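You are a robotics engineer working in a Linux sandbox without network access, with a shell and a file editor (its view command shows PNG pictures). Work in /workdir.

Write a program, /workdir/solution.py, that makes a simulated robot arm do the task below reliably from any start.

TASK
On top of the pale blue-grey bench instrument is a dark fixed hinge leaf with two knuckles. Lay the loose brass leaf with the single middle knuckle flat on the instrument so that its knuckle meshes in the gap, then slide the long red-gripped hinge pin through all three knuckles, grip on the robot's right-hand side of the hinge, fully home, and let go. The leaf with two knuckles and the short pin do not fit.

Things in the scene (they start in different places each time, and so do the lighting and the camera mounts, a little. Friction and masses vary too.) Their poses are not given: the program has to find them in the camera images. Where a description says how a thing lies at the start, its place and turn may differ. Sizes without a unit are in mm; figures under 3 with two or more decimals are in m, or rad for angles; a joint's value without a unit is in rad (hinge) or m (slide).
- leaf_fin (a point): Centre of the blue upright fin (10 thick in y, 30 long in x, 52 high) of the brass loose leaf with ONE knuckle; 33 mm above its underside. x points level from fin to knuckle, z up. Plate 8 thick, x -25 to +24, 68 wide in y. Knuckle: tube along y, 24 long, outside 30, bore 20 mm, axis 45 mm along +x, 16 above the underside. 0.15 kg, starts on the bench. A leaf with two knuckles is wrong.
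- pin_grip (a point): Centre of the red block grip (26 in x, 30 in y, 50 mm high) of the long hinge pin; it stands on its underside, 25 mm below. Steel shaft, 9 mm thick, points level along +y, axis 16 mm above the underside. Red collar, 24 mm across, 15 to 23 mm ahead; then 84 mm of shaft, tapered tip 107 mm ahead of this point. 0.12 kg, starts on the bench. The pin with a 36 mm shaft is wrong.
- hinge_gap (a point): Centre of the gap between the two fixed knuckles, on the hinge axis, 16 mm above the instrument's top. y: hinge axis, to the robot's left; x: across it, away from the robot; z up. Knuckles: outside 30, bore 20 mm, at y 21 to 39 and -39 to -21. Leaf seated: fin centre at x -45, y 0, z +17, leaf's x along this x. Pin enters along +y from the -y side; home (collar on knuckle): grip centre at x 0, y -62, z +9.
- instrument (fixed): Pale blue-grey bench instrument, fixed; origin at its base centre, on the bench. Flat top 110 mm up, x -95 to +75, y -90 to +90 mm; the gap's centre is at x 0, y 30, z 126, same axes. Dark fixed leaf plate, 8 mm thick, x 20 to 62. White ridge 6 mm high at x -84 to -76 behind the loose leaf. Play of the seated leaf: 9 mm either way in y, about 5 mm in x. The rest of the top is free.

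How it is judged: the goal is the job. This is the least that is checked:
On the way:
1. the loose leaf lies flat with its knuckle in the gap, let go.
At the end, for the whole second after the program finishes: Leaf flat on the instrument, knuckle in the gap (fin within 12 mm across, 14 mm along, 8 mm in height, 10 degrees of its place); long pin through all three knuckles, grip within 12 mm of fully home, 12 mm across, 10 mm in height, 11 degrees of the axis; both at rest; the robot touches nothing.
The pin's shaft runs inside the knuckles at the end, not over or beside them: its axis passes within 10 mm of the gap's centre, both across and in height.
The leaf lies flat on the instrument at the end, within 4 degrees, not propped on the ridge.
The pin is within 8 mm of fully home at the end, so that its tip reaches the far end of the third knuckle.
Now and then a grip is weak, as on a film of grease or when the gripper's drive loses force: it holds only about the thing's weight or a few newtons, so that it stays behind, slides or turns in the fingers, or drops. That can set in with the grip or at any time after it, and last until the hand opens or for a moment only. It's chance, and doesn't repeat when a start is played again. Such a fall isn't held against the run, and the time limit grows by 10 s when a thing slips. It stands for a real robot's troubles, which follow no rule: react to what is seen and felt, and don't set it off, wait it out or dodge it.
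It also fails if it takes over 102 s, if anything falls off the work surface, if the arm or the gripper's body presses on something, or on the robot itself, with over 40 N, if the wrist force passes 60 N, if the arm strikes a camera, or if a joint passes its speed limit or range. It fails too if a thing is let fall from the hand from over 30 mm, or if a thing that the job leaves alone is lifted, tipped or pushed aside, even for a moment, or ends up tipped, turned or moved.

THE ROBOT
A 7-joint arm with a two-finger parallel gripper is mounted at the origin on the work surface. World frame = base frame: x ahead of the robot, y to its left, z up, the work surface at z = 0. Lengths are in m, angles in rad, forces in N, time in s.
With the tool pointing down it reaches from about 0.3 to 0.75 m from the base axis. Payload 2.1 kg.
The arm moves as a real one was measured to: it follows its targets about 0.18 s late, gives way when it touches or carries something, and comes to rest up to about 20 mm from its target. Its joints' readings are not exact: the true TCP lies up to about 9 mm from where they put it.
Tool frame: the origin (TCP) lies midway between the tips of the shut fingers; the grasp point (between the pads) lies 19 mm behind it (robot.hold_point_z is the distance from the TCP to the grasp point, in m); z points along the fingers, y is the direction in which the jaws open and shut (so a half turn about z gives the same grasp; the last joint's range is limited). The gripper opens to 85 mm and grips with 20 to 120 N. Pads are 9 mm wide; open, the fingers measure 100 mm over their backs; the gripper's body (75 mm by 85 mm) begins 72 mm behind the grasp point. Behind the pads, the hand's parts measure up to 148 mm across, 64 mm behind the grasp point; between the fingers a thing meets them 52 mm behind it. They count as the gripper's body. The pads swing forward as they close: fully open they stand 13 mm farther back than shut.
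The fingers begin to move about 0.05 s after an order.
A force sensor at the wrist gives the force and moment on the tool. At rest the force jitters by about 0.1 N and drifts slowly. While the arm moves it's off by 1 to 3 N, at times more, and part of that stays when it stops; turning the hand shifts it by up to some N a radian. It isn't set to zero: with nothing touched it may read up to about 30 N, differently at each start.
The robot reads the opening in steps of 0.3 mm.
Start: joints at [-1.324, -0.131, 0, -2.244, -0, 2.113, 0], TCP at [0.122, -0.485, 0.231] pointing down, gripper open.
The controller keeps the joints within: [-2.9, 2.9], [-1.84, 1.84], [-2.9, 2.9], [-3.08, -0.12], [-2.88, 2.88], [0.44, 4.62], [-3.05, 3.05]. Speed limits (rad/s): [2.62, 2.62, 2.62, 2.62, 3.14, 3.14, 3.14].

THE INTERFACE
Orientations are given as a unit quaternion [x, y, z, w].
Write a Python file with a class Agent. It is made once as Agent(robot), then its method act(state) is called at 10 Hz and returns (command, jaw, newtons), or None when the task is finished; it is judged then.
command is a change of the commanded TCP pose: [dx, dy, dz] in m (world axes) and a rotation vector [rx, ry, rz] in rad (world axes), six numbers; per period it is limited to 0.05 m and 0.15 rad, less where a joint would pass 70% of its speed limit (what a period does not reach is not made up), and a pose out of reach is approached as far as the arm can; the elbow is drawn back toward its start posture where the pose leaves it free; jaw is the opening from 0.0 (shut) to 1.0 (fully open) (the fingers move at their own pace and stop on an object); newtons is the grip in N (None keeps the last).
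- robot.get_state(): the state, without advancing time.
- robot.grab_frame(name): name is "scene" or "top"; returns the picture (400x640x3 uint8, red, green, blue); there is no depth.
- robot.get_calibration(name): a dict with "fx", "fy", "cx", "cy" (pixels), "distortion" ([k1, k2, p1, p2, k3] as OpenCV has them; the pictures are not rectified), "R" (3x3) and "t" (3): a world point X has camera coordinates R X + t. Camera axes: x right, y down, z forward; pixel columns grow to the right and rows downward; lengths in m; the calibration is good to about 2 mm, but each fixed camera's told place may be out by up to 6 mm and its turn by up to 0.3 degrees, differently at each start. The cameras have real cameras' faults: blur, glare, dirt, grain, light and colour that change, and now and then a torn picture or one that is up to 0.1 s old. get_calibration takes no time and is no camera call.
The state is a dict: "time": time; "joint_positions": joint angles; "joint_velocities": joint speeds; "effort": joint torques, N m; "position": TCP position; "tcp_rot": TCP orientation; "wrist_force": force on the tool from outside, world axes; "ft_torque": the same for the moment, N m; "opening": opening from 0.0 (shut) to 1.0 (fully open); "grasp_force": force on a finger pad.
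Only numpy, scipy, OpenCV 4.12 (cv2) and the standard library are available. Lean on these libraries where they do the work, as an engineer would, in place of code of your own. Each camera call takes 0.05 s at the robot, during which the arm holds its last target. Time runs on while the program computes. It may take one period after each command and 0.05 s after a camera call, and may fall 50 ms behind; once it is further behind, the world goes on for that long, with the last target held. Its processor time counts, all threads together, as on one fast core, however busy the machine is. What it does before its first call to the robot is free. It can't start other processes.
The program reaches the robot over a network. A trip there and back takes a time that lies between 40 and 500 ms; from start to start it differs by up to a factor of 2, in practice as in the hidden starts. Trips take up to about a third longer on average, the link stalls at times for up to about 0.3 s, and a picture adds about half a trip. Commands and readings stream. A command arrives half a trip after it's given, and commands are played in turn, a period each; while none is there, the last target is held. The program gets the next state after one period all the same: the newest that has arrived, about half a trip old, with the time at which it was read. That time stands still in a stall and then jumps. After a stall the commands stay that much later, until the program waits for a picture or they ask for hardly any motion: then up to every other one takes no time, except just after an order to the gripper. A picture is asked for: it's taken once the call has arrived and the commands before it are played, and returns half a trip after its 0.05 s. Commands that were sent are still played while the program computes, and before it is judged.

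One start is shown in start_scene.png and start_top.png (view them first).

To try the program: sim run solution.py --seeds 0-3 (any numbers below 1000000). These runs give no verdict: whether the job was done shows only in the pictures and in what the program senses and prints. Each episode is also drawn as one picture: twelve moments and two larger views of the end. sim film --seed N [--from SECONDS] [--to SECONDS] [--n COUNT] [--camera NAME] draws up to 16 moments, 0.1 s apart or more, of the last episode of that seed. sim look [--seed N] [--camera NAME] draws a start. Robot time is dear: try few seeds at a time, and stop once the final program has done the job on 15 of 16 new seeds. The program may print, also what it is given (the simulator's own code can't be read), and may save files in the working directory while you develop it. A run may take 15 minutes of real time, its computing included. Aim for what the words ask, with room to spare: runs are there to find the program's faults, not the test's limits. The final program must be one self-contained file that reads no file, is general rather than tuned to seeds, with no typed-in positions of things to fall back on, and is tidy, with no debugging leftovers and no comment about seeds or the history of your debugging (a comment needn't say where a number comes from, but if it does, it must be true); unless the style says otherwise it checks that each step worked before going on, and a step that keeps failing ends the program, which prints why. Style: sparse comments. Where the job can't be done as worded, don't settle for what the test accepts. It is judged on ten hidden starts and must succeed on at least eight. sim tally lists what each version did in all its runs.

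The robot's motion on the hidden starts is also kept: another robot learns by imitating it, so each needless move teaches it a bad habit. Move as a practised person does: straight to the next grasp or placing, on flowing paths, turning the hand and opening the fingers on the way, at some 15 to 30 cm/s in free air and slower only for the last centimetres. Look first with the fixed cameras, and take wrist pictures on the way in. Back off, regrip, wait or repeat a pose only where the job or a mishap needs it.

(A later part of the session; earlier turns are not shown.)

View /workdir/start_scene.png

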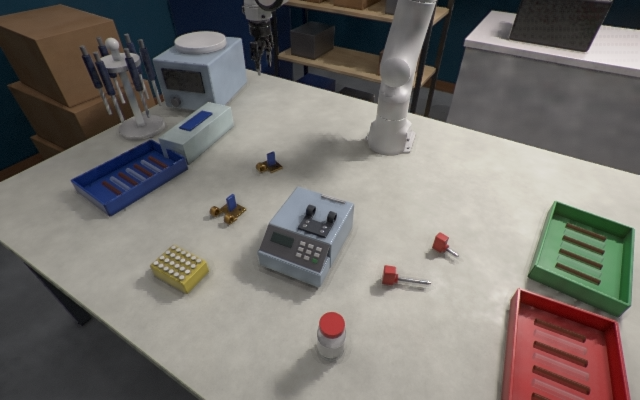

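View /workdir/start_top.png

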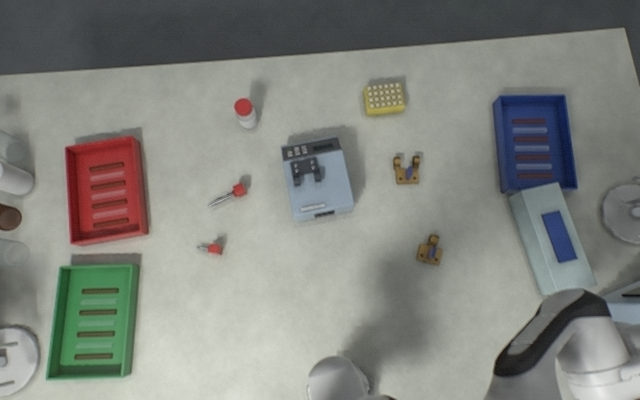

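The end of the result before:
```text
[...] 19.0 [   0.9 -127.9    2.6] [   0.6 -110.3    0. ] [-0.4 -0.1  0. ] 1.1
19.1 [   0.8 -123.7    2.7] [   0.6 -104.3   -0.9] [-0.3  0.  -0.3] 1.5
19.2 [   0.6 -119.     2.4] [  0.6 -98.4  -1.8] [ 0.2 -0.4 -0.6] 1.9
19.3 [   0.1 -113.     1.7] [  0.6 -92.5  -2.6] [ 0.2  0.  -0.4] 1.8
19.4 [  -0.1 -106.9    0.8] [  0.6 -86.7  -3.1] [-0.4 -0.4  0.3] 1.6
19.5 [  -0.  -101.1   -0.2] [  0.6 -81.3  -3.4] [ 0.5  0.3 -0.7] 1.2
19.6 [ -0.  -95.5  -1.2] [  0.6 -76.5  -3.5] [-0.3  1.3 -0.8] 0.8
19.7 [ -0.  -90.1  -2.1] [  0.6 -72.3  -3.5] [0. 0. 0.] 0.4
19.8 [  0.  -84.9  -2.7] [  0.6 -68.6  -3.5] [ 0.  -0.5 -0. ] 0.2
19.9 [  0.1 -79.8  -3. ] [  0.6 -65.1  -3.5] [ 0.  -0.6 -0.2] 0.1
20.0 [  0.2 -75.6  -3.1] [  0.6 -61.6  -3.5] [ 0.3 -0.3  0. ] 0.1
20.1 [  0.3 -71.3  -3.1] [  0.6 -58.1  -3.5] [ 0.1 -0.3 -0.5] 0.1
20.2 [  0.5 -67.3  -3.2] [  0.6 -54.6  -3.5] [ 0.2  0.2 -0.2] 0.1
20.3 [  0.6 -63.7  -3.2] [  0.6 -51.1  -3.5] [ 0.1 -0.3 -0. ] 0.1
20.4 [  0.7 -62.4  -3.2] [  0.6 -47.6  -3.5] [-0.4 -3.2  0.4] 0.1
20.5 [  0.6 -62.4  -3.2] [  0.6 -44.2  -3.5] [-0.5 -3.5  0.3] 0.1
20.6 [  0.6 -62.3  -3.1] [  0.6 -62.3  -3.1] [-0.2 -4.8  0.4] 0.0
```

```bash
cd /workdir/dev && export OMP_NUM_THREADS=1 && python3 bias.py 6842 2863 316 9462 17878 29905 5961 18618 33687 13865 5605 4740 56685 17681 22924 58974 >/dev/null; cat > sh3.py <<'E'
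from replay import *
D=pickle.load(open('../data/bias.pkl','rb'))
def mk(d):
    v=View.__new__(View);v.camera=Camera.__new__(Camera);v.camera.__dict__.update(d[3]);v.image=d[4];v.backdrop=d[5];v.scenery=[];return v
def band(v,T,img):
    ys=np.arange(10,116,1.);off=np.arange(-22,22.1,1.)
    line=apply(T,[mm(0,y,-9) for y in ys]);side=np.cross(T[:3,1],T[:3,3]-v.camera.eye);side/=norm(side);side*=np.sign(side[2])
    return v.sample(img,line[None]-off[:,None,None]*MM*side)
if __name__=='__main__':
  tiles=[]
  for d in D:
    v=mk(d);B=d[7];U,c=true_up_shaft(v,moved(B,2.5*MM*d[8][1]),Z)
    row=[]
    for img in (d[10][...,::-1].astype(np.float32),np.dstack([v.log_light()]*3)):
        b=band(v,U,img.copy());b=(b-b[:,20:].min())/(b[:,20:].max()-b[:,20:].min())*255
        im=cv2.resize(np.clip(b,0,255).astype(np.uint8),None,fx=4.4,fy=4.4,interpolation=cv2.INTER_CUBIC)
        for y in (17.5,27):cv2.line(im,(0,int(y*4.4+2)),(470,int(y*4.4+2)),(0,255,0),1)
        row.append(im)
    im=np.hstack(row);cv2.putText(im,'%s %.1f'%(d[0],np.degrees(between(B,U)[5])),(3,15),0,.6,(0,255,255),1);tiles.append(im)
  cv2.imwrite('../pics/r.png',np.vstack([np.hstack(tiles[i:i+2]) for i in range(0,len(tiles),2)]))
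E
python3 sh3.py
```

View /workdir/pics/r.png

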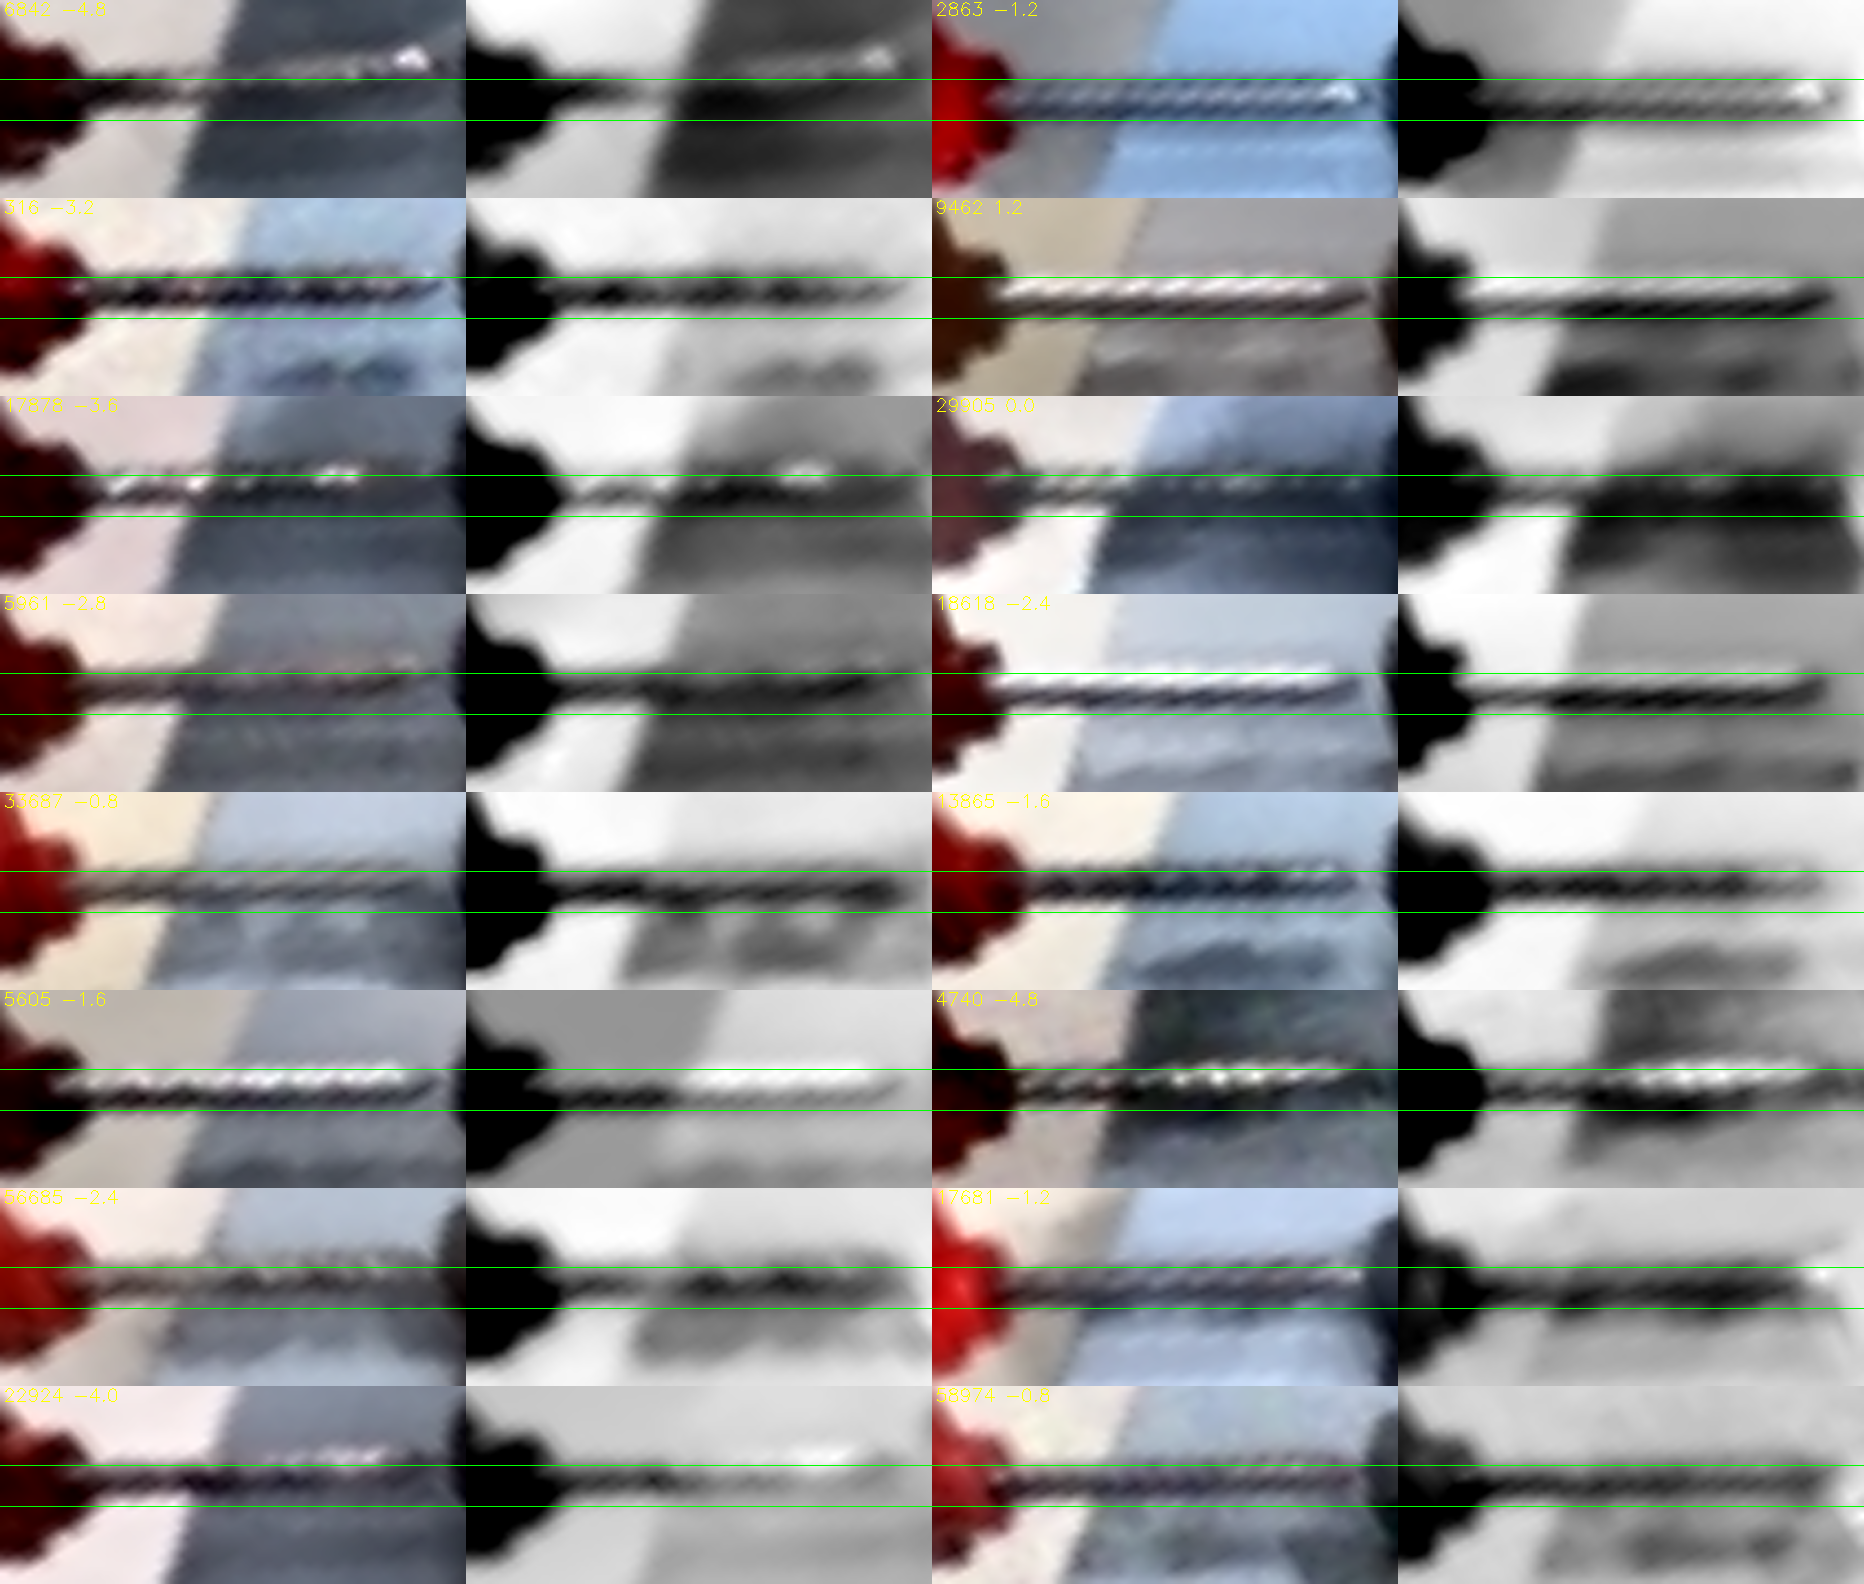

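```bash
cd /workdir/dev && export OMP_NUM_THREADS=1 && cp solution_v_a.py ../solution.py && grep -c DROOP ../solution.py; cat > sh4.py <<'E'
from sh3 import *
import time
def true2(view,T,axis,length=100*MM,blur=2.2,side_at=10):
    angles=np.radians(np.arange(-14,14.1,0.4))
    line=np.array([y*Y-9*MM*Z for y in np.linspace(30*MM,length,35)])@T[:3,:3].T
    side=np.cross(T[:3,1],T[:3,3]-view.camera.eye)
    offsets=np.arange(-16,17)
    band=line[None]+offsets[:,None,None]*MM*side/norm(side)
    points=T[:3,3]+np.einsum('nij,akj->naki',Rotation.from_rotvec(angles[:,None]*axis).as_matrix(),band)
    light=view.sample(view.image[...,0].copy(),points.reshape(len(angles),-1,3)).reshape(points.shape[:3])
    S=np.lib.stride_tricks.sliding_window_view(light,2*side_at+1,axis=1)
    o=np.arange(-side_at,side_at+1);cover=ndimage.gaussian_filter1d((abs(o)<=4)*1.,blur,mode='constant')
    ramp=np.clip(o/(2*side_at-2)+.5,0,1)
    bg=S[...,:3].mean(-1,keepdims=True)*(1-ramp)+S[...,-3:].mean(-1,keepdims=True)*ramp
    R=S-(1-cover)*bg
    R=R-R.mean(2,keepdims=True)*(cover>.05)
    gain=((S-bg)**2).mean((2,3))-(R**2).mean((2,3))
    oo=np.arange(gain.shape[1])-(16-side_at)
    e=gain*np.exp(-.5*(oo/6)**2);e=ndimage.gaussian_filter1d(e,1.5,axis=0)
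    i,j=np.unravel_index(np.argmax(e),e.shape)
    return np.degrees(angles[i]),oo[j],e.max()/((S[i,j]-bg[i,j])**2).mean()
def true3(view,T,axis,length=100*MM):
    angles=np.radians(np.arange(-14,14.1,0.4))
    line=np.array([y*Y-9*MM*Z for y in np.linspace(30*MM,length,35)])@T[:3,:3].T
    side=np.cross(T[:3,1],T[:3,3]-view.camera.eye);offsets=np.arange(-16,17)
    band=line[None]+offsets[:,None,None]*MM*side/norm(side)
    points=T[:3,3]+np.einsum('nij,akj->naki',Rotation.from_rotvec(angles[:,None]*axis).as_matrix(),band)
    light=view.sample(view.image[...,0].copy(),points.reshape(len(angles),-1,3)).reshape(points.shape[:3])
    cover=ndimage.gaussian_filter1d((abs(offsets)<=4)*1.,2.2)[:,None]
    bg=(light[:,5:8].mean(1,keepdims=True)+light[:,-8:-5].mean(1,keepdims=True))/2
    light=light-(1-cover)*(bg-bg.mean(2,keepdims=True))
    ridges=ndimage.gaussian_filter1d(light,1.5,axis=1,order=2,truncate=6).mean(2)
    energy=ndimage.gaussian_filter1d(ridges**2@np.exp(-0.5*(offsets/6)**2),1.5)
    return np.degrees(angles[np.argmax(energy)])
if __name__=='__main__':
  tiles=[]
  for d in D:
    v=mk(d);B=moved(d[7],3*MM*d[8][1]);U,c=true_up_shaft(v,B,Z);r=true2(v,B,Z)
    print(d[0],'old %.1f'%np.degrees(between(B,U)[5]),'new %.1f off %d q %.2f'%r,'blur1.7 %.1f'%true2(v,B,Z,blur=1.7)[0],'start-2 %.1f'%true2(v,moved(B,-2*MM*d[8][1]),Z)[0],'t3 %.1f'%true3(v,B,Z))
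    U=nudge(B,np.r_[0,0,0,0,0,np.radians(r[0])]);b=band(v,U,d[10][...,::-1].astype(np.float32).copy());b=(b-b[:,20:].min())/(b[:,20:].max()-b[:,20:].min())*255
    im=cv2.resize(np.clip(b,0,255).astype(np.uint8),None,fx=4.4,fy=4.4,interpolation=cv2.INTER_CUBIC)
    for y in (17.5,27):cv2.line(im,(0,int(y*4.4+2)),(470,int(y*4.4+2)),(0,255,0),1)
    cv2.putText(im,'%s %.1f'%(d[0],r[0]),(3,15),0,.6,(0,255,255),1);tiles.append(im)
  cv2.imwrite('../pics/r.png',np.vstack([np.hstack(tiles[i:i+4]) for i in range(0,len(tiles),4)]))
E
python3 sh4.py
```

View /workdir/pics/r.png

```text
0
6842 old -5.2 new -3.6 off 1 q 0.87 blur1.7 -1.6 start-2 0.0 t3 -5.2
2863 old -1.6 new -1.6 off -1 q 0.90 blur1.7 -1.6 start-2 -0.8 t3 -1.2
316 old -3.2 new -2.4 off 0 q 0.97 blur1.7 -2.4 start-2 -1.6 t3 -3.2
9462 old 0.8 new -2.8 off -2 q 0.84 blur1.7 -2.8 start-2 -1.2 t3 0.8
17878 old -3.6 new -2.8 off 0 q 0.73 blur1.7 -2.8 start-2 -1.6 t3 -3.6
29905 old 0.0 new -1.2 off 1 q 0.79 blur1.7 -1.2 start-2 0.0 t3 -2.4
5961 old -2.8 new -4.0 off 1 q 0.95 blur1.7 -3.6 start-2 -2.4 t3 -3.2
18618 old -2.8 new -6.0 off -1 q 0.92 blur1.7 -6.0 start-2 -5.2 t3 -2.4
33687 old -1.2 new 0.0 off 0 q 0.97 blur1.7 0.0 start-2 1.2 t3 -0.8
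13865 old -1.6 new -0.8 off 0 q 0.96 blur1.7 -0.8 start-2 0.0 t3 -2.0
5605 old -1.6 new -5.6 off -1 q 0.86 blur1.7 -5.6 start-2 -4.4 t3 -1.6
4740 old -4.8 new -11.2 off 1 q 0.80 blur1.7 -11.2 start-2 -10.4 t3 -4.4
56685 old -2.4 new -2.4 off 0 q 0.95 blur1.7 -2.4 start-2 -1.6 t3 -2.4
17681 old -1.6 new -1.6 off -1 q 0.94 blur1.7 -1.6 start-2 -0.8 t3 -1.6
22924 old -4.0 new -6.0 off 1 q 0.92 blur1.7 -6.0 start-2 -5.2 t3 -4.0
58974 old -0.8 new 0.0 off 0 q 0.97 blur1.7 -0.4 start-2 0.8 t3 -0.8
```

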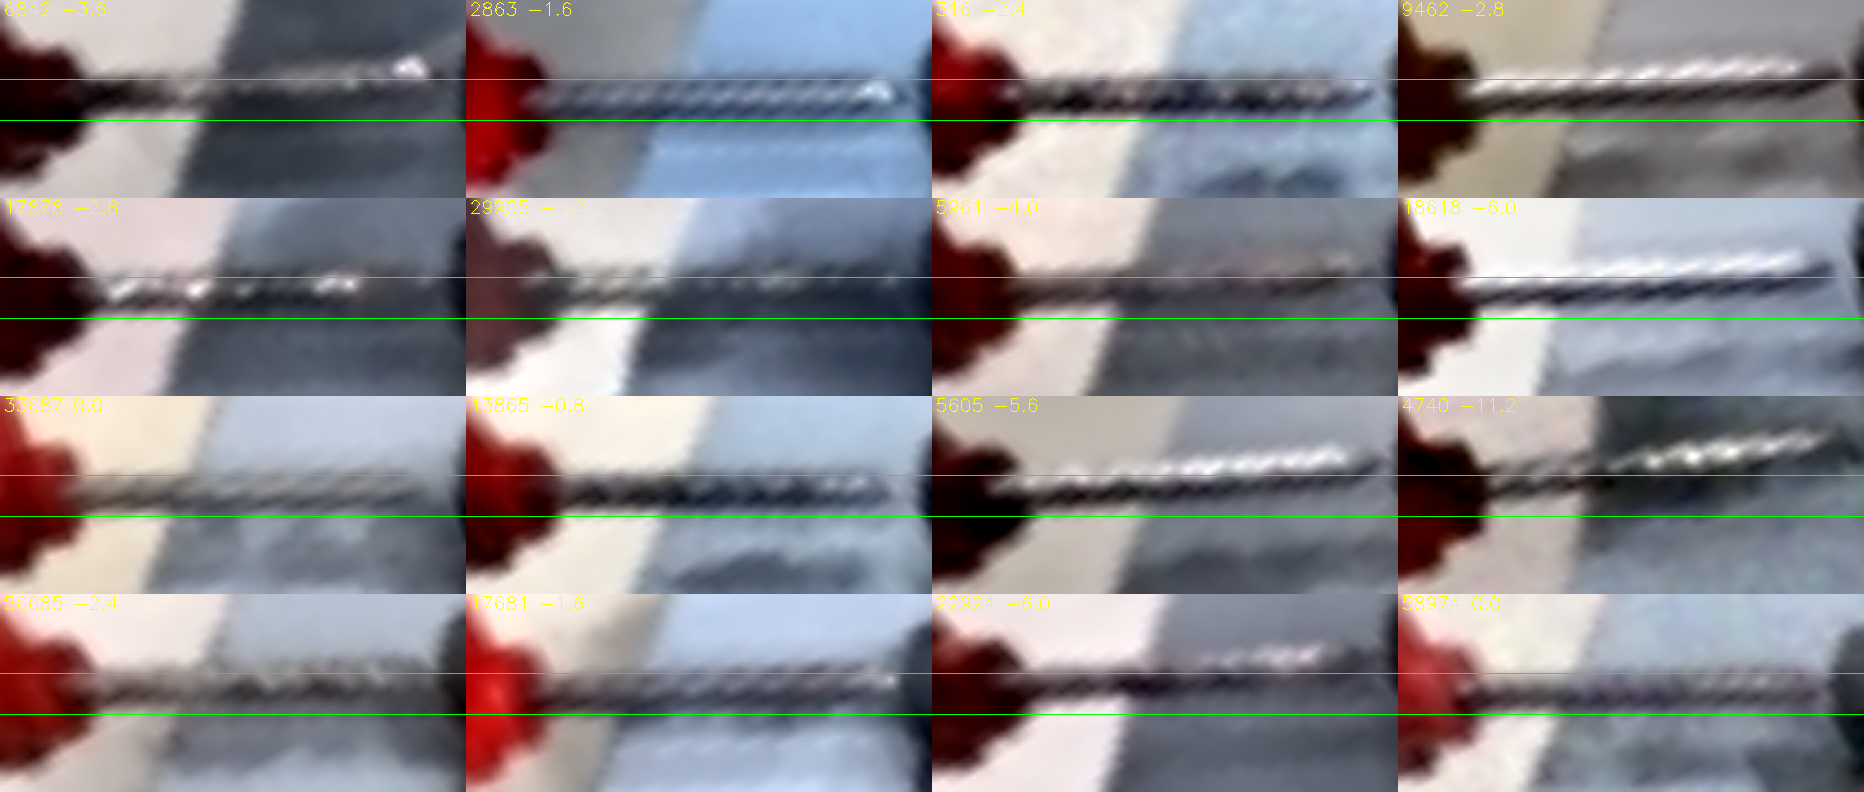

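```bash
cd /workdir/dev && export OMP_NUM_THREADS=1 && cat > sh5.py <<'E'
from sh3 import *
def meas(view,T,axis,mode):
    angles=np.radians(np.arange(-14,14.1,0.4));ys=np.linspace(28,98,36)
    line=np.array([y*MM*Y-9*MM*Z for y in ys])@T[:3,:3].T
    side=np.cross(T[:3,1],T[:3,3]-view.camera.eye);offsets=np.arange(-16,17)
    band=line[None]+offsets[:,None,None]*MM*side/norm(side)
    points=T[:3,3]+np.einsum('nij,akj->naki',Rotation.from_rotvec(angles[:,None]*axis).as_matrix(),band)
    light=view.sample(view.image[...,0].copy(),points.reshape(len(angles),-1,3)).reshape(points.shape[:3])
    L=np.log(np.maximum(light,0)+.05);w=np.exp(-0.5*(offsets/6)**2)
    r=ndimage.gaussian_filter1d(L,1.5,axis=1,order=2,truncate=6)
    if mode=='far': e=r[...,ys>58].mean(2)**2@w
    if mode=='split':
        bg=L[35][np.r_[4:8,25:29]].mean(0);k=4+np.argmax(abs(ndimage.gaussian_filter1d(bg,1.5,order=1))[4:-4])
        e=(r[...,:k-2].sum(2)**2/(k-2)+r[...,k+3:].sum(2)**2/(33-k))@w
    if mode=='abs':
        g=ndimage.gaussian_filter1d(L,1.2,axis=1,order=1);e=(np.sqrt(ndimage.gaussian_filter1d(g,2,axis=2)**2+1e-6).mean(2))**2@w
    if mode=='fine':
        e=ndimage.gaussian_filter1d(L,1.5,axis=1,order=3,truncate=6).mean(2)**2@w
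    if mode=='lin': e=ndimage.gaussian_filter1d(light,1.5,axis=1,order=2,truncate=6).mean(2)**2@w
    return np.degrees(angles[np.argmax(ndimage.gaussian_filter1d(e,1.5))])
M=('far','split','abs','fine','lin');R=[];tiles=[]
for d in D:
    v=mk(d);B=moved(d[7],3*MM*d[8][1]);U,c=true_up_shaft(v,B,Z);r=[np.degrees(between(B,U)[5])]+[meas(v,B,Z,m) for m in M];R.append(r);print(d[0],np.array(r))
    U=nudge(B,np.r_[0,0,0,0,0,np.radians(r[2])]);b=band(v,U,d[10][...,::-1].astype(np.float32).copy());b=(b-b[:,20:].min())/(b[:,20:].max()-b[:,20:].min())*255
    im=cv2.resize(np.clip(b,0,255).astype(np.uint8),None,fx=4.4,fy=4.4,interpolation=cv2.INTER_CUBIC)
    for y in (17.5,27):cv2.line(im,(0,int(y*4.4+2)),(470,int(y*4.4+2)),(0,255,0),1)
    cv2.putText(im,'%s %.1f'%(d[0],r[2]),(3,15),0,.6,(0,255,255),1);tiles.append(im)
print(('old',)+M,np.mean(R,0),np.std(R,0))
cv2.imwrite('../pics/r.png',np.vstack([np.hstack(tiles[i:i+4]) for i in range(0,len(tiles),4)]))
E
python3 sh5.py
```

View /workdir/pics/r.png

```text
6842 [-5.2  1.2 -0.8  1.6 -4.4 -5.2]
2863 [-1.6 -2.  -2.  -2.  -0.8 -1.2]
316 [-3.2 -4.  -3.6 -2.8 -2.8 -2.8]
9462 [0.8 0.8 0.4 0.8 1.2 1.2]
17878 [-3.6 -3.6 -3.2 -3.6 -2.4 -3.6]
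29905 [ 0.  -2.4 -0.8  4.8 -1.2 -2.4]
5961 [-2.8 -0.4 -0.8 -2.4 -2.  -3.2]
18618 [-2.8 -2.4 -2.4 -2.8 -2.4 -2.4]
33687 [-1.2 -0.8 -0.4  0.4 -0.8 -0.8]
13865 [-1.6 -2.4 -1.6 -1.2 -1.6 -1.6]
5605 [-1.6 -1.6 -1.6 -2.  -1.2 -1.6]
4740 [-4.8 -2.8 -2.8 -4.4 -3.2 -4.8]
56685 [-2.4 -2.8 -2.  -0.8 -1.6 -2.4]
17681 [-1.6 -2.  -1.2 -1.2 -0.4 -1.6]
22924 [-4.  -3.2 -2.4 -3.6 -3.2 -4. ]
58974 [-0.8 -2.  -0.8  0.  -0.4 -0.4]
('old', 'far', 'split', 'abs', 'fine', 'lin') [-2.3 -1.9 -1.6 -1.2 -1.7 -2.3] [1.6 1.4 1.1 2.3 1.3 1.6]
```

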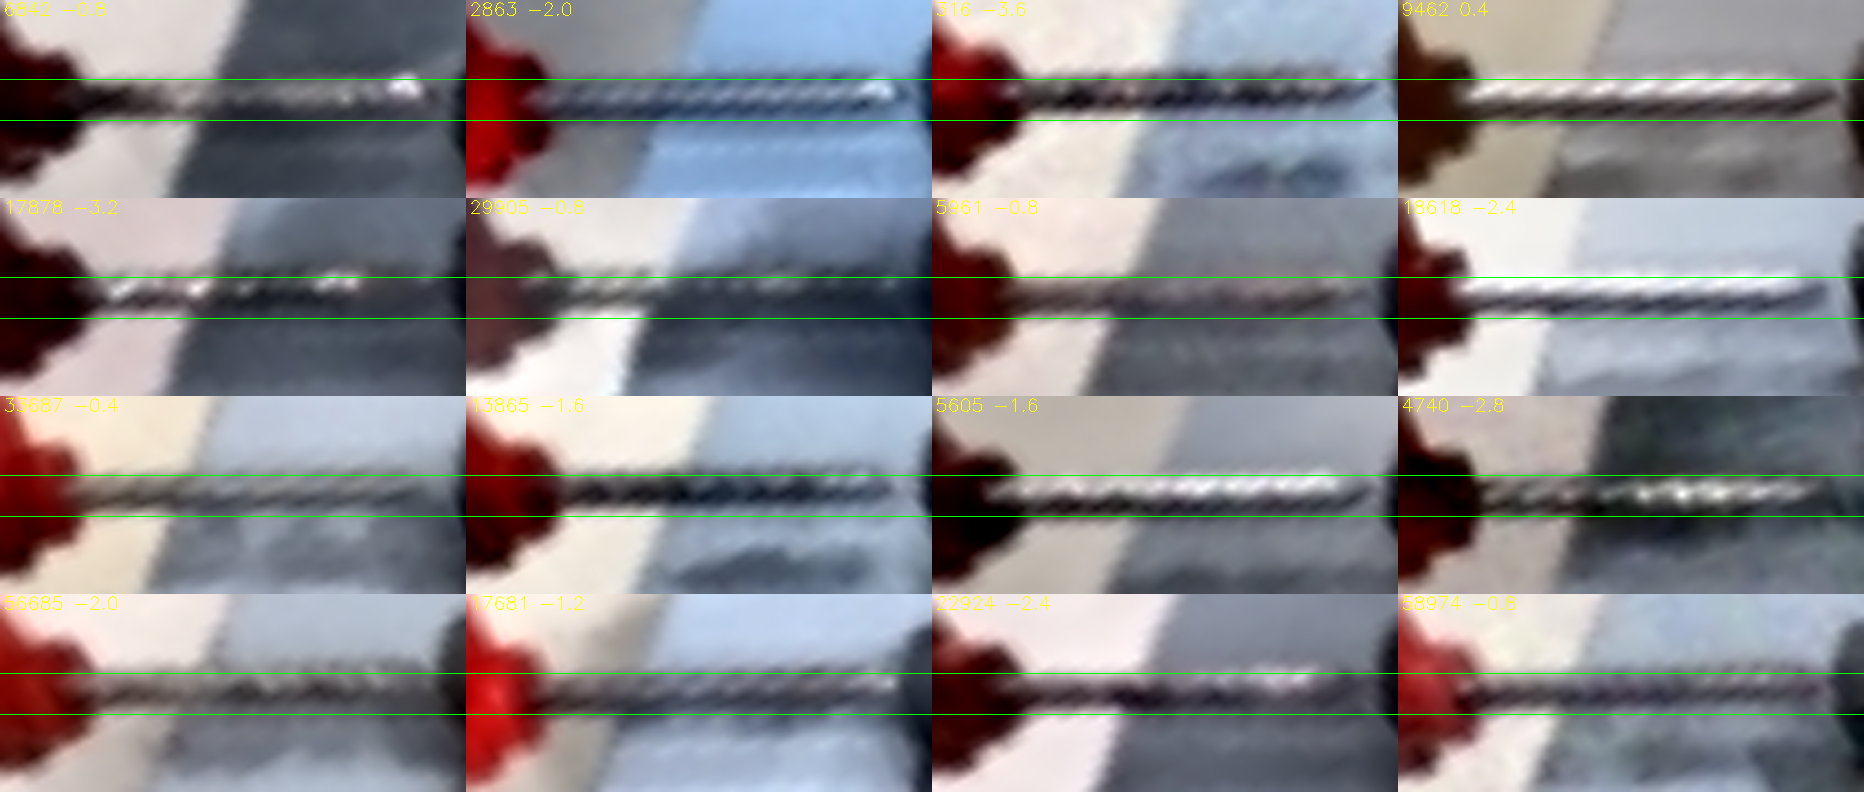

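```bash
cd /workdir/dev && export OMP_NUM_THREADS=1 && cat > /tmp/p.py <<'E'
from ed import *
sub("    ridges = ndimage.gaussian_filter1d(np.log(","    clear = length >",'''    light = np.log(np.maximum(light, 0) + 0.05)
    ridges = ndimage.gaussian_filter1d(light, 1.5, axis=1, order=2, truncate=6)
    # The shaft looks different on either side of a step in its background, so the stretches count separately.
    beside = light[len(angles) // 2, abs(abs(offsets) - 10) < 2].mean(0)
    step = 4 + np.argmax(abs(ndimage.gaussian_filter1d(beside, 1.5, order=1))[4:-4])
    stretches = [ridges[..., :step - 2], ridges[..., step + 3:]] if abs(beside[step + 3] - beside[step - 3]) > 0.1 else [ridges]
    energy = sum(stretch.sum(2) ** 2 / stretch.shape[2] for stretch in stretches) @ np.exp(-0.5 * (offsets / 6) ** 2)
    energy = ndimage.gaussian_filter1d(energy, 1.5)
''')
rep("""    stretches = [ridges[..., :step - 2], ridges[..., step + 3:]] if abs(beside[step + 3] - beside[step - 3]) > 0.1 else [ridges]
""","""    even = abs(beside[step + 3] - beside[step - 3]) < 0.1
    stretches = [ridges] if even else [ridges[..., :step - 2], ridges[..., step + 3:]]
""")
rep("""    def wander(self):
        self.P += np.diag([0] * 7 + [0.6 * MM] * 3 + [0.3 * MM, 0, 0.3 * MM, 0, 0.003, 0.003]) ** 2
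""","""    def wander(self, pivot):
        self.P += np.diag([0] * 7 + [0.6 * MM] * 3 + [0.3 * MM, 0, 0.3 * MM, 0, pivot, 0.003]) ** 2
""")
rep("self.belief.wander()","self.belief.wander(0.02 if self.held is self.pin and not resting else 0.003)")
save()
E
PYTHONPATH=. python3 /tmp/p.py
cat > kf.py <<'E'
import sys,pickle,numpy as np
base=open('/workdir/solution.py').read()
np.set_printoptions(suppress=True,precision=1,linewidth=200)
class R:
    def __init__(s,d):s.d=d;s.i=0
    def get_calibration(s,n):return s.d['cal'][n]
    def grab_frame(s,n):s.cur=s.d['pics'][s.i];s.i+=1;return s.cur[1]
    def get_state(s):return s.cur[2]
def run(hn,wo,verbose):
    src=base.replace("+ [1 * MM] * 2) ** 2","+ [%g * MM] * 2) ** 2"%hn).replace("[0] * 7 + [0.6 * MM] * 3","[0] * 7 + [%g * MM] * 3"%wo)
    import types;m=types.ModuleType('m');sys.modules['m']=m;exec(src,m.__dict__);globals().update({k:v for k,v in m.__dict__.items() if k[0]!='_'});rows=[]
    for k in (316,6842,2863,9462,56685,17681,22924,58974,38205):
        d=pickle.load(open('/workdir/log/r%s.pkl'%k,'rb'));r=R(d);a=Agent(r);a.survey();L=d['log'];o={}
        while r.i<len(d['pics']):
            n,f,st,i=d['pics'][r.i];w=L[i-1]['w'];part=a.leaf if 'lay_leaf' in w else a.pin;a.state=st;a.servo=Servo(st['joint_positions']);a.aim=a.hand()
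            if 'pick' in w:
                g,a.width=min([(gg@fl,wd) for gg,wd in part.grasps for fl in (np.eye(4),HALF_TURN)],key=lambda q:norm(between(a.hand(),part.pose@q[0])[3:]))
                a.held,T=part,inv(a.hand())@part.pose;a.belief.take(nudge(T,np.r_[0,0,0,-between(inv(g),T)[3]*X]));a.look_in_hand(True);a.learn_level(part.pose[2,3]-part.height)
            elif st['grasp_force']>3:
                j=r.i;c0=a.carried();a.look_in_hand();r.i=j;v=a.look('scene',part);_,T,_,_,ax=a.fit_held(v,False);ac=v.camera.across(T[:3,3]);ac=ac*np.sign([ac[0,1],ac[1,2]])[:,None]
                if part is a.pin:o['left']=np.r_[ac@(T-a.carried())[:3,3]*1e3,np.degrees(ax@between(c0,T)[3:]) if len(ax) else np.nan]
            else:
                a.state=[l['st'] for l in L[:i] if l['st']['grasp_force']>30][-1];off=a.misplacement(type('P',(),dict(place=part.place,pose=a.carried())))[:3]*1e3
                if part is a.leaf:a.learn_level(TOP)
                part.pose=c=a.carried();a.held=None;a.see_at_rest(part);o[part.name]=np.r_[off[1:],(a.at_hinge(part.pose)-a.at_hinge(c))[:2,3]*1e3]
                if part is a.pin:break
        rows.append(np.r_[o['leaf'][1:],o['left'],o['pin']])
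        if verbose:print(k,rows[-1])
    print('hand noise',hn,'wander',wo,'mean',np.nanmean(rows,0),'sd',np.nanstd(rows,0),'316 z %.1f'%rows[0][7])
print('leaf: z dx dy | left: across up angle | pin: y z dx dy')
run(1,.6,True);run(2,.6,False);run(2,1.3,True);run(3,1.8,False)
E
python3 kf.py
```

```text
leaf: z dx dy | left: across up angle | pin: y z dx dy
316 [ 1.6 -0.1 -0.4 -0.7  0.9  nan -0.9  0.1  1.2  1.7]
6842 [-0.2 -1.7 -1.3 -0.5  1.8  nan -0.8  1.4 -0.4  0.5]
2863 [-0.1 -0.8 -1.4  0.3  0.5  0.6 -1.2  1.7 -0.   0.6]
9462 [-0.1 -0.2 -0.4 -0.9  0.6 -1.6 -0.1  1.1 -0.5  0.1]
56685 [-1.3  1.6 -0.2 -0.2  0.3  nan -1.7  0.8  1.2  1.6]
17681 [-1.  -0.7  0.2 -0.1  0.2  nan -2.2  1.1  0.1  1.7]
22924 [-1.4 -0.3 -0.6 -0.5  1.3  nan -0.2  1.4  0.1  1.3]
58974 [ 0.2 -0.5 -0.3  0.3  0.4  nan -1.9  1.4  0.1  2.1]
38205 [-1.7  0.7 -0.2 -0.   0.3  nan -0.7  0.1  2.2  1. ]
hand noise 1 wander 0.6 mean [-0.4 -0.2 -0.5 -0.3  0.7 -0.5 -1.1  1.   0.4  1.2] sd [1.  0.9 0.5 0.4 0.5 1.1 0.7 0.6 0.8 0.6] 316 z 0.1
hand noise 2 wander 0.6 mean [-0.4 -0.4 -0.6 -0.2  0.6 -0.3 -1.2  1.1  0.5  1.2] sd [1.  0.8 0.5 0.4 0.4 1.  0.7 0.6 0.7 0.5] 316 z 0.0
316 [ 1.5 -0.1 -0.4 -0.7  0.7  nan -1.2  0.7  1.4  1.9]
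6842 [-0.1 -2.4 -1.4 -0.   1.2  nan -1.2  1.7 -0.1  0.7]
2863 [ 0.1 -0.6 -1.4  0.3  0.5  0.7 -1.6  1.9  0.1  1.3]
9462 [ 0.2 -0.6 -0.3 -0.4  0.4 -1.3 -0.7  1.5 -0.1  0.5]
56685 [-1.4  0.6 -0.3 -0.1  0.2  nan -1.6  0.9  1.   1.3]
17681 [-0.8 -0.6  0.2 -0.1  0.2  nan -2.3  1.1  0.2  1.9]
22924 [-1.3 -0.5 -0.7 -0.4  1.   nan  0.1  2.2 -0.2  1. ]
58974 [-0.1 -0.4 -0.4  0.3  0.3  nan -1.8  1.5  0.2  1.5]
38205 [-1.8  0.3 -0.4  0.   0.2  nan -0.7  0.4  1.7  1.1]
hand noise 2 wander 1.3 mean [-0.4 -0.5 -0.6 -0.1  0.5 -0.3 -1.2  1.3  0.5  1.2] sd [0.9 0.8 0.5 0.3 0.4 1.  0.7 0.6 0.7 0.5] 316 z 0.7
hand noise 3 wander 1.8 mean [-0.4 -0.4 -0.5 -0.2  0.4 -0.3 -1.2  1.5  0.5  1.3] sd [0.9 0.8 0.5 0.3 0.3 1.  0.7 0.6 0.7 0.5] 316 z 1.2
```

```bash
cd /workdir/dev && export OMP_NUM_THREADS=1 && cat > /tmp/p.py <<'E'
from ed import *
sub("    # The shaft looks different","    return nudge(T, np.r_[0, 0, 0, clear",'''
    def energy(stretch):
        return ndimage.gaussian_filter1d(stretch.sum(2) ** 2 @ np.exp(-0.5 * (offsets / 6) ** 2), 1.5) / stretch.shape[2]

    fit = energy(ridges)
    clear = length > 65 * MM and fit.max() > 2 * np.median(fit)
    # The shaft looks different on either side of a step in its background, so there the stretches count separately.
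    beside = light[len(angles) // 2, abs(abs(offsets) - 10) < 2].mean(0)
    step = 4 + np.argmax(abs(ndimage.gaussian_filter1d(beside, 1.5, order=1))[4:-4])
    if abs(beside[step + 3] - beside[step - 3]) > 0.1:
        fit = energy(ridges[..., :step - 2]) + energy(ridges[..., step + 3:])
''')
rep("angles[np.argmax(energy)]","angles[np.argmax(fit)]")
rep("        return ndimage.gaussian_filter1d(stretch.sum(2) ** 2 @ np.exp(-0.5 * (offsets / 6) ** 2), 1.5) / stretch.shape[2]\n",
    "        power = stretch.sum(2) ** 2 / stretch.shape[2]\n        return ndimage.gaussian_filter1d(power @ np.exp(-0.5 * (offsets / 6) ** 2), 1.5)\n")
rep("[0.012] * len(axes) + [1 * MM] * 2","[0.014] * len(axes) + [2 * MM] * 2")
save()
E
PYTHONPATH=. python3 /tmp/p.py; sed -i 's/^run(1,.6,True).*/run(2,.6,True)/' kf.py; python3 kf.py; python3 sh2.py; python3 t4.py | cut -c1-48; python3 stress.py 2; cd ..; awk 'length>120' solution.py; cp pics/r.png /tmp/t4.png; cd dev; python3 sh2.py
```

View /workdir/pics/r.png

```text
leaf: z dx dy | left: across up angle | pin: y z dx dy
316 [ 1.6 -0.1 -0.5 -0.4  2.1  3.2 -1.1  0.   1.2  1.8]
6842 [-0.2 -2.2 -1.3 -0.8  0.3 -2.5 -0.9  1.3 -0.9  0.4]
2863 [-0.1 -0.6 -1.4  0.3  0.5  0.7 -1.6  1.8  0.1  1.2]
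9462 [-0.1 -0.5 -0.5 -0.2  0.4 -1.3 -0.6  1.4 -0.2  0.4]
56685 [-1.3  0.9 -0.3 -0.1  0.3  2.  -1.9  1.1  1.4  1.6]
17681 [-1.  -0.8  0.2 -0.1  0.4  1.5 -2.3  1.1  0.2  1.7]
22924 [-1.4 -0.3 -0.6 -0.3  1.5  1.6 -0.1  1.6  0.1  1.3]
58974 [ 0.2 -0.6 -0.4  0.3  0.2  0.2 -2.3  1.5  0.9  1.8]
38205 [-1.7  0.8 -0.3 -0.1  0.6  1.  -0.8  0.2  2.2  1.1]
hand noise 2 wander 0.6 mean [-0.4 -0.4 -0.6 -0.2  0.7  0.7 -1.3  1.1  0.6  1.3] sd [1.  0.9 0.5 0.3 0.6 1.6 0.7 0.6 0.9 0.5] 316 z 0.0
0 0.70 [591.2  63.3  -9.8] [522.5 370.2  20.9] [
1 0.79 [590.  110.6  11.9] [583.7 325.9 -17.3] [
2 0.86 [607.5  57.1 -12. ] [417.2 314.3  15.6] [
3 0.76 [574.9  54.5   2.7] [581.4 268.2 -10.3] [
4 0.79 [615.   96.1  -4.9] [537.6 269.4  -5.1] [
5 0.82 [621.1  76.3 -10.5] [486.7 261.4  21.1] [
6 0.77 [599.7  63.6  -2.6] [535.1 329.2 -20.9] [
7 0.72 [603.3 102.2  -6.5] [493.2 262.4  21.8] [
8 0.91 [587.9 108.1   7. ] [530.7 268.3 -11.3] [
9 0.88 [611.5  62.4   7.6] [545.8 283.1  -9.5] [
10 0.56 [623.9  55.8  -8.7] [406.4 400.1 -16.6] 
11 0.53 [579.5  73.1 -11.6] [399.5 422.4   7.8] 
d4 dis 11 [0.1 0.7 0.4] [0.  0.3 0.7] 2
46810 dis 5 [0.2 0.1 0.2] [0.2 0.3 5.3] 2
46810 dis 22 [0.2 0.7 0.5] [0.2 0.4 5.3] 2
bad 0 max [0.44, 0.73, 0.53, 0.48, 1.24, 5.3, 27.7] median [0.23, 0.16, 0.15, 0.14, 0.24, 0.3, 12.02]
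```

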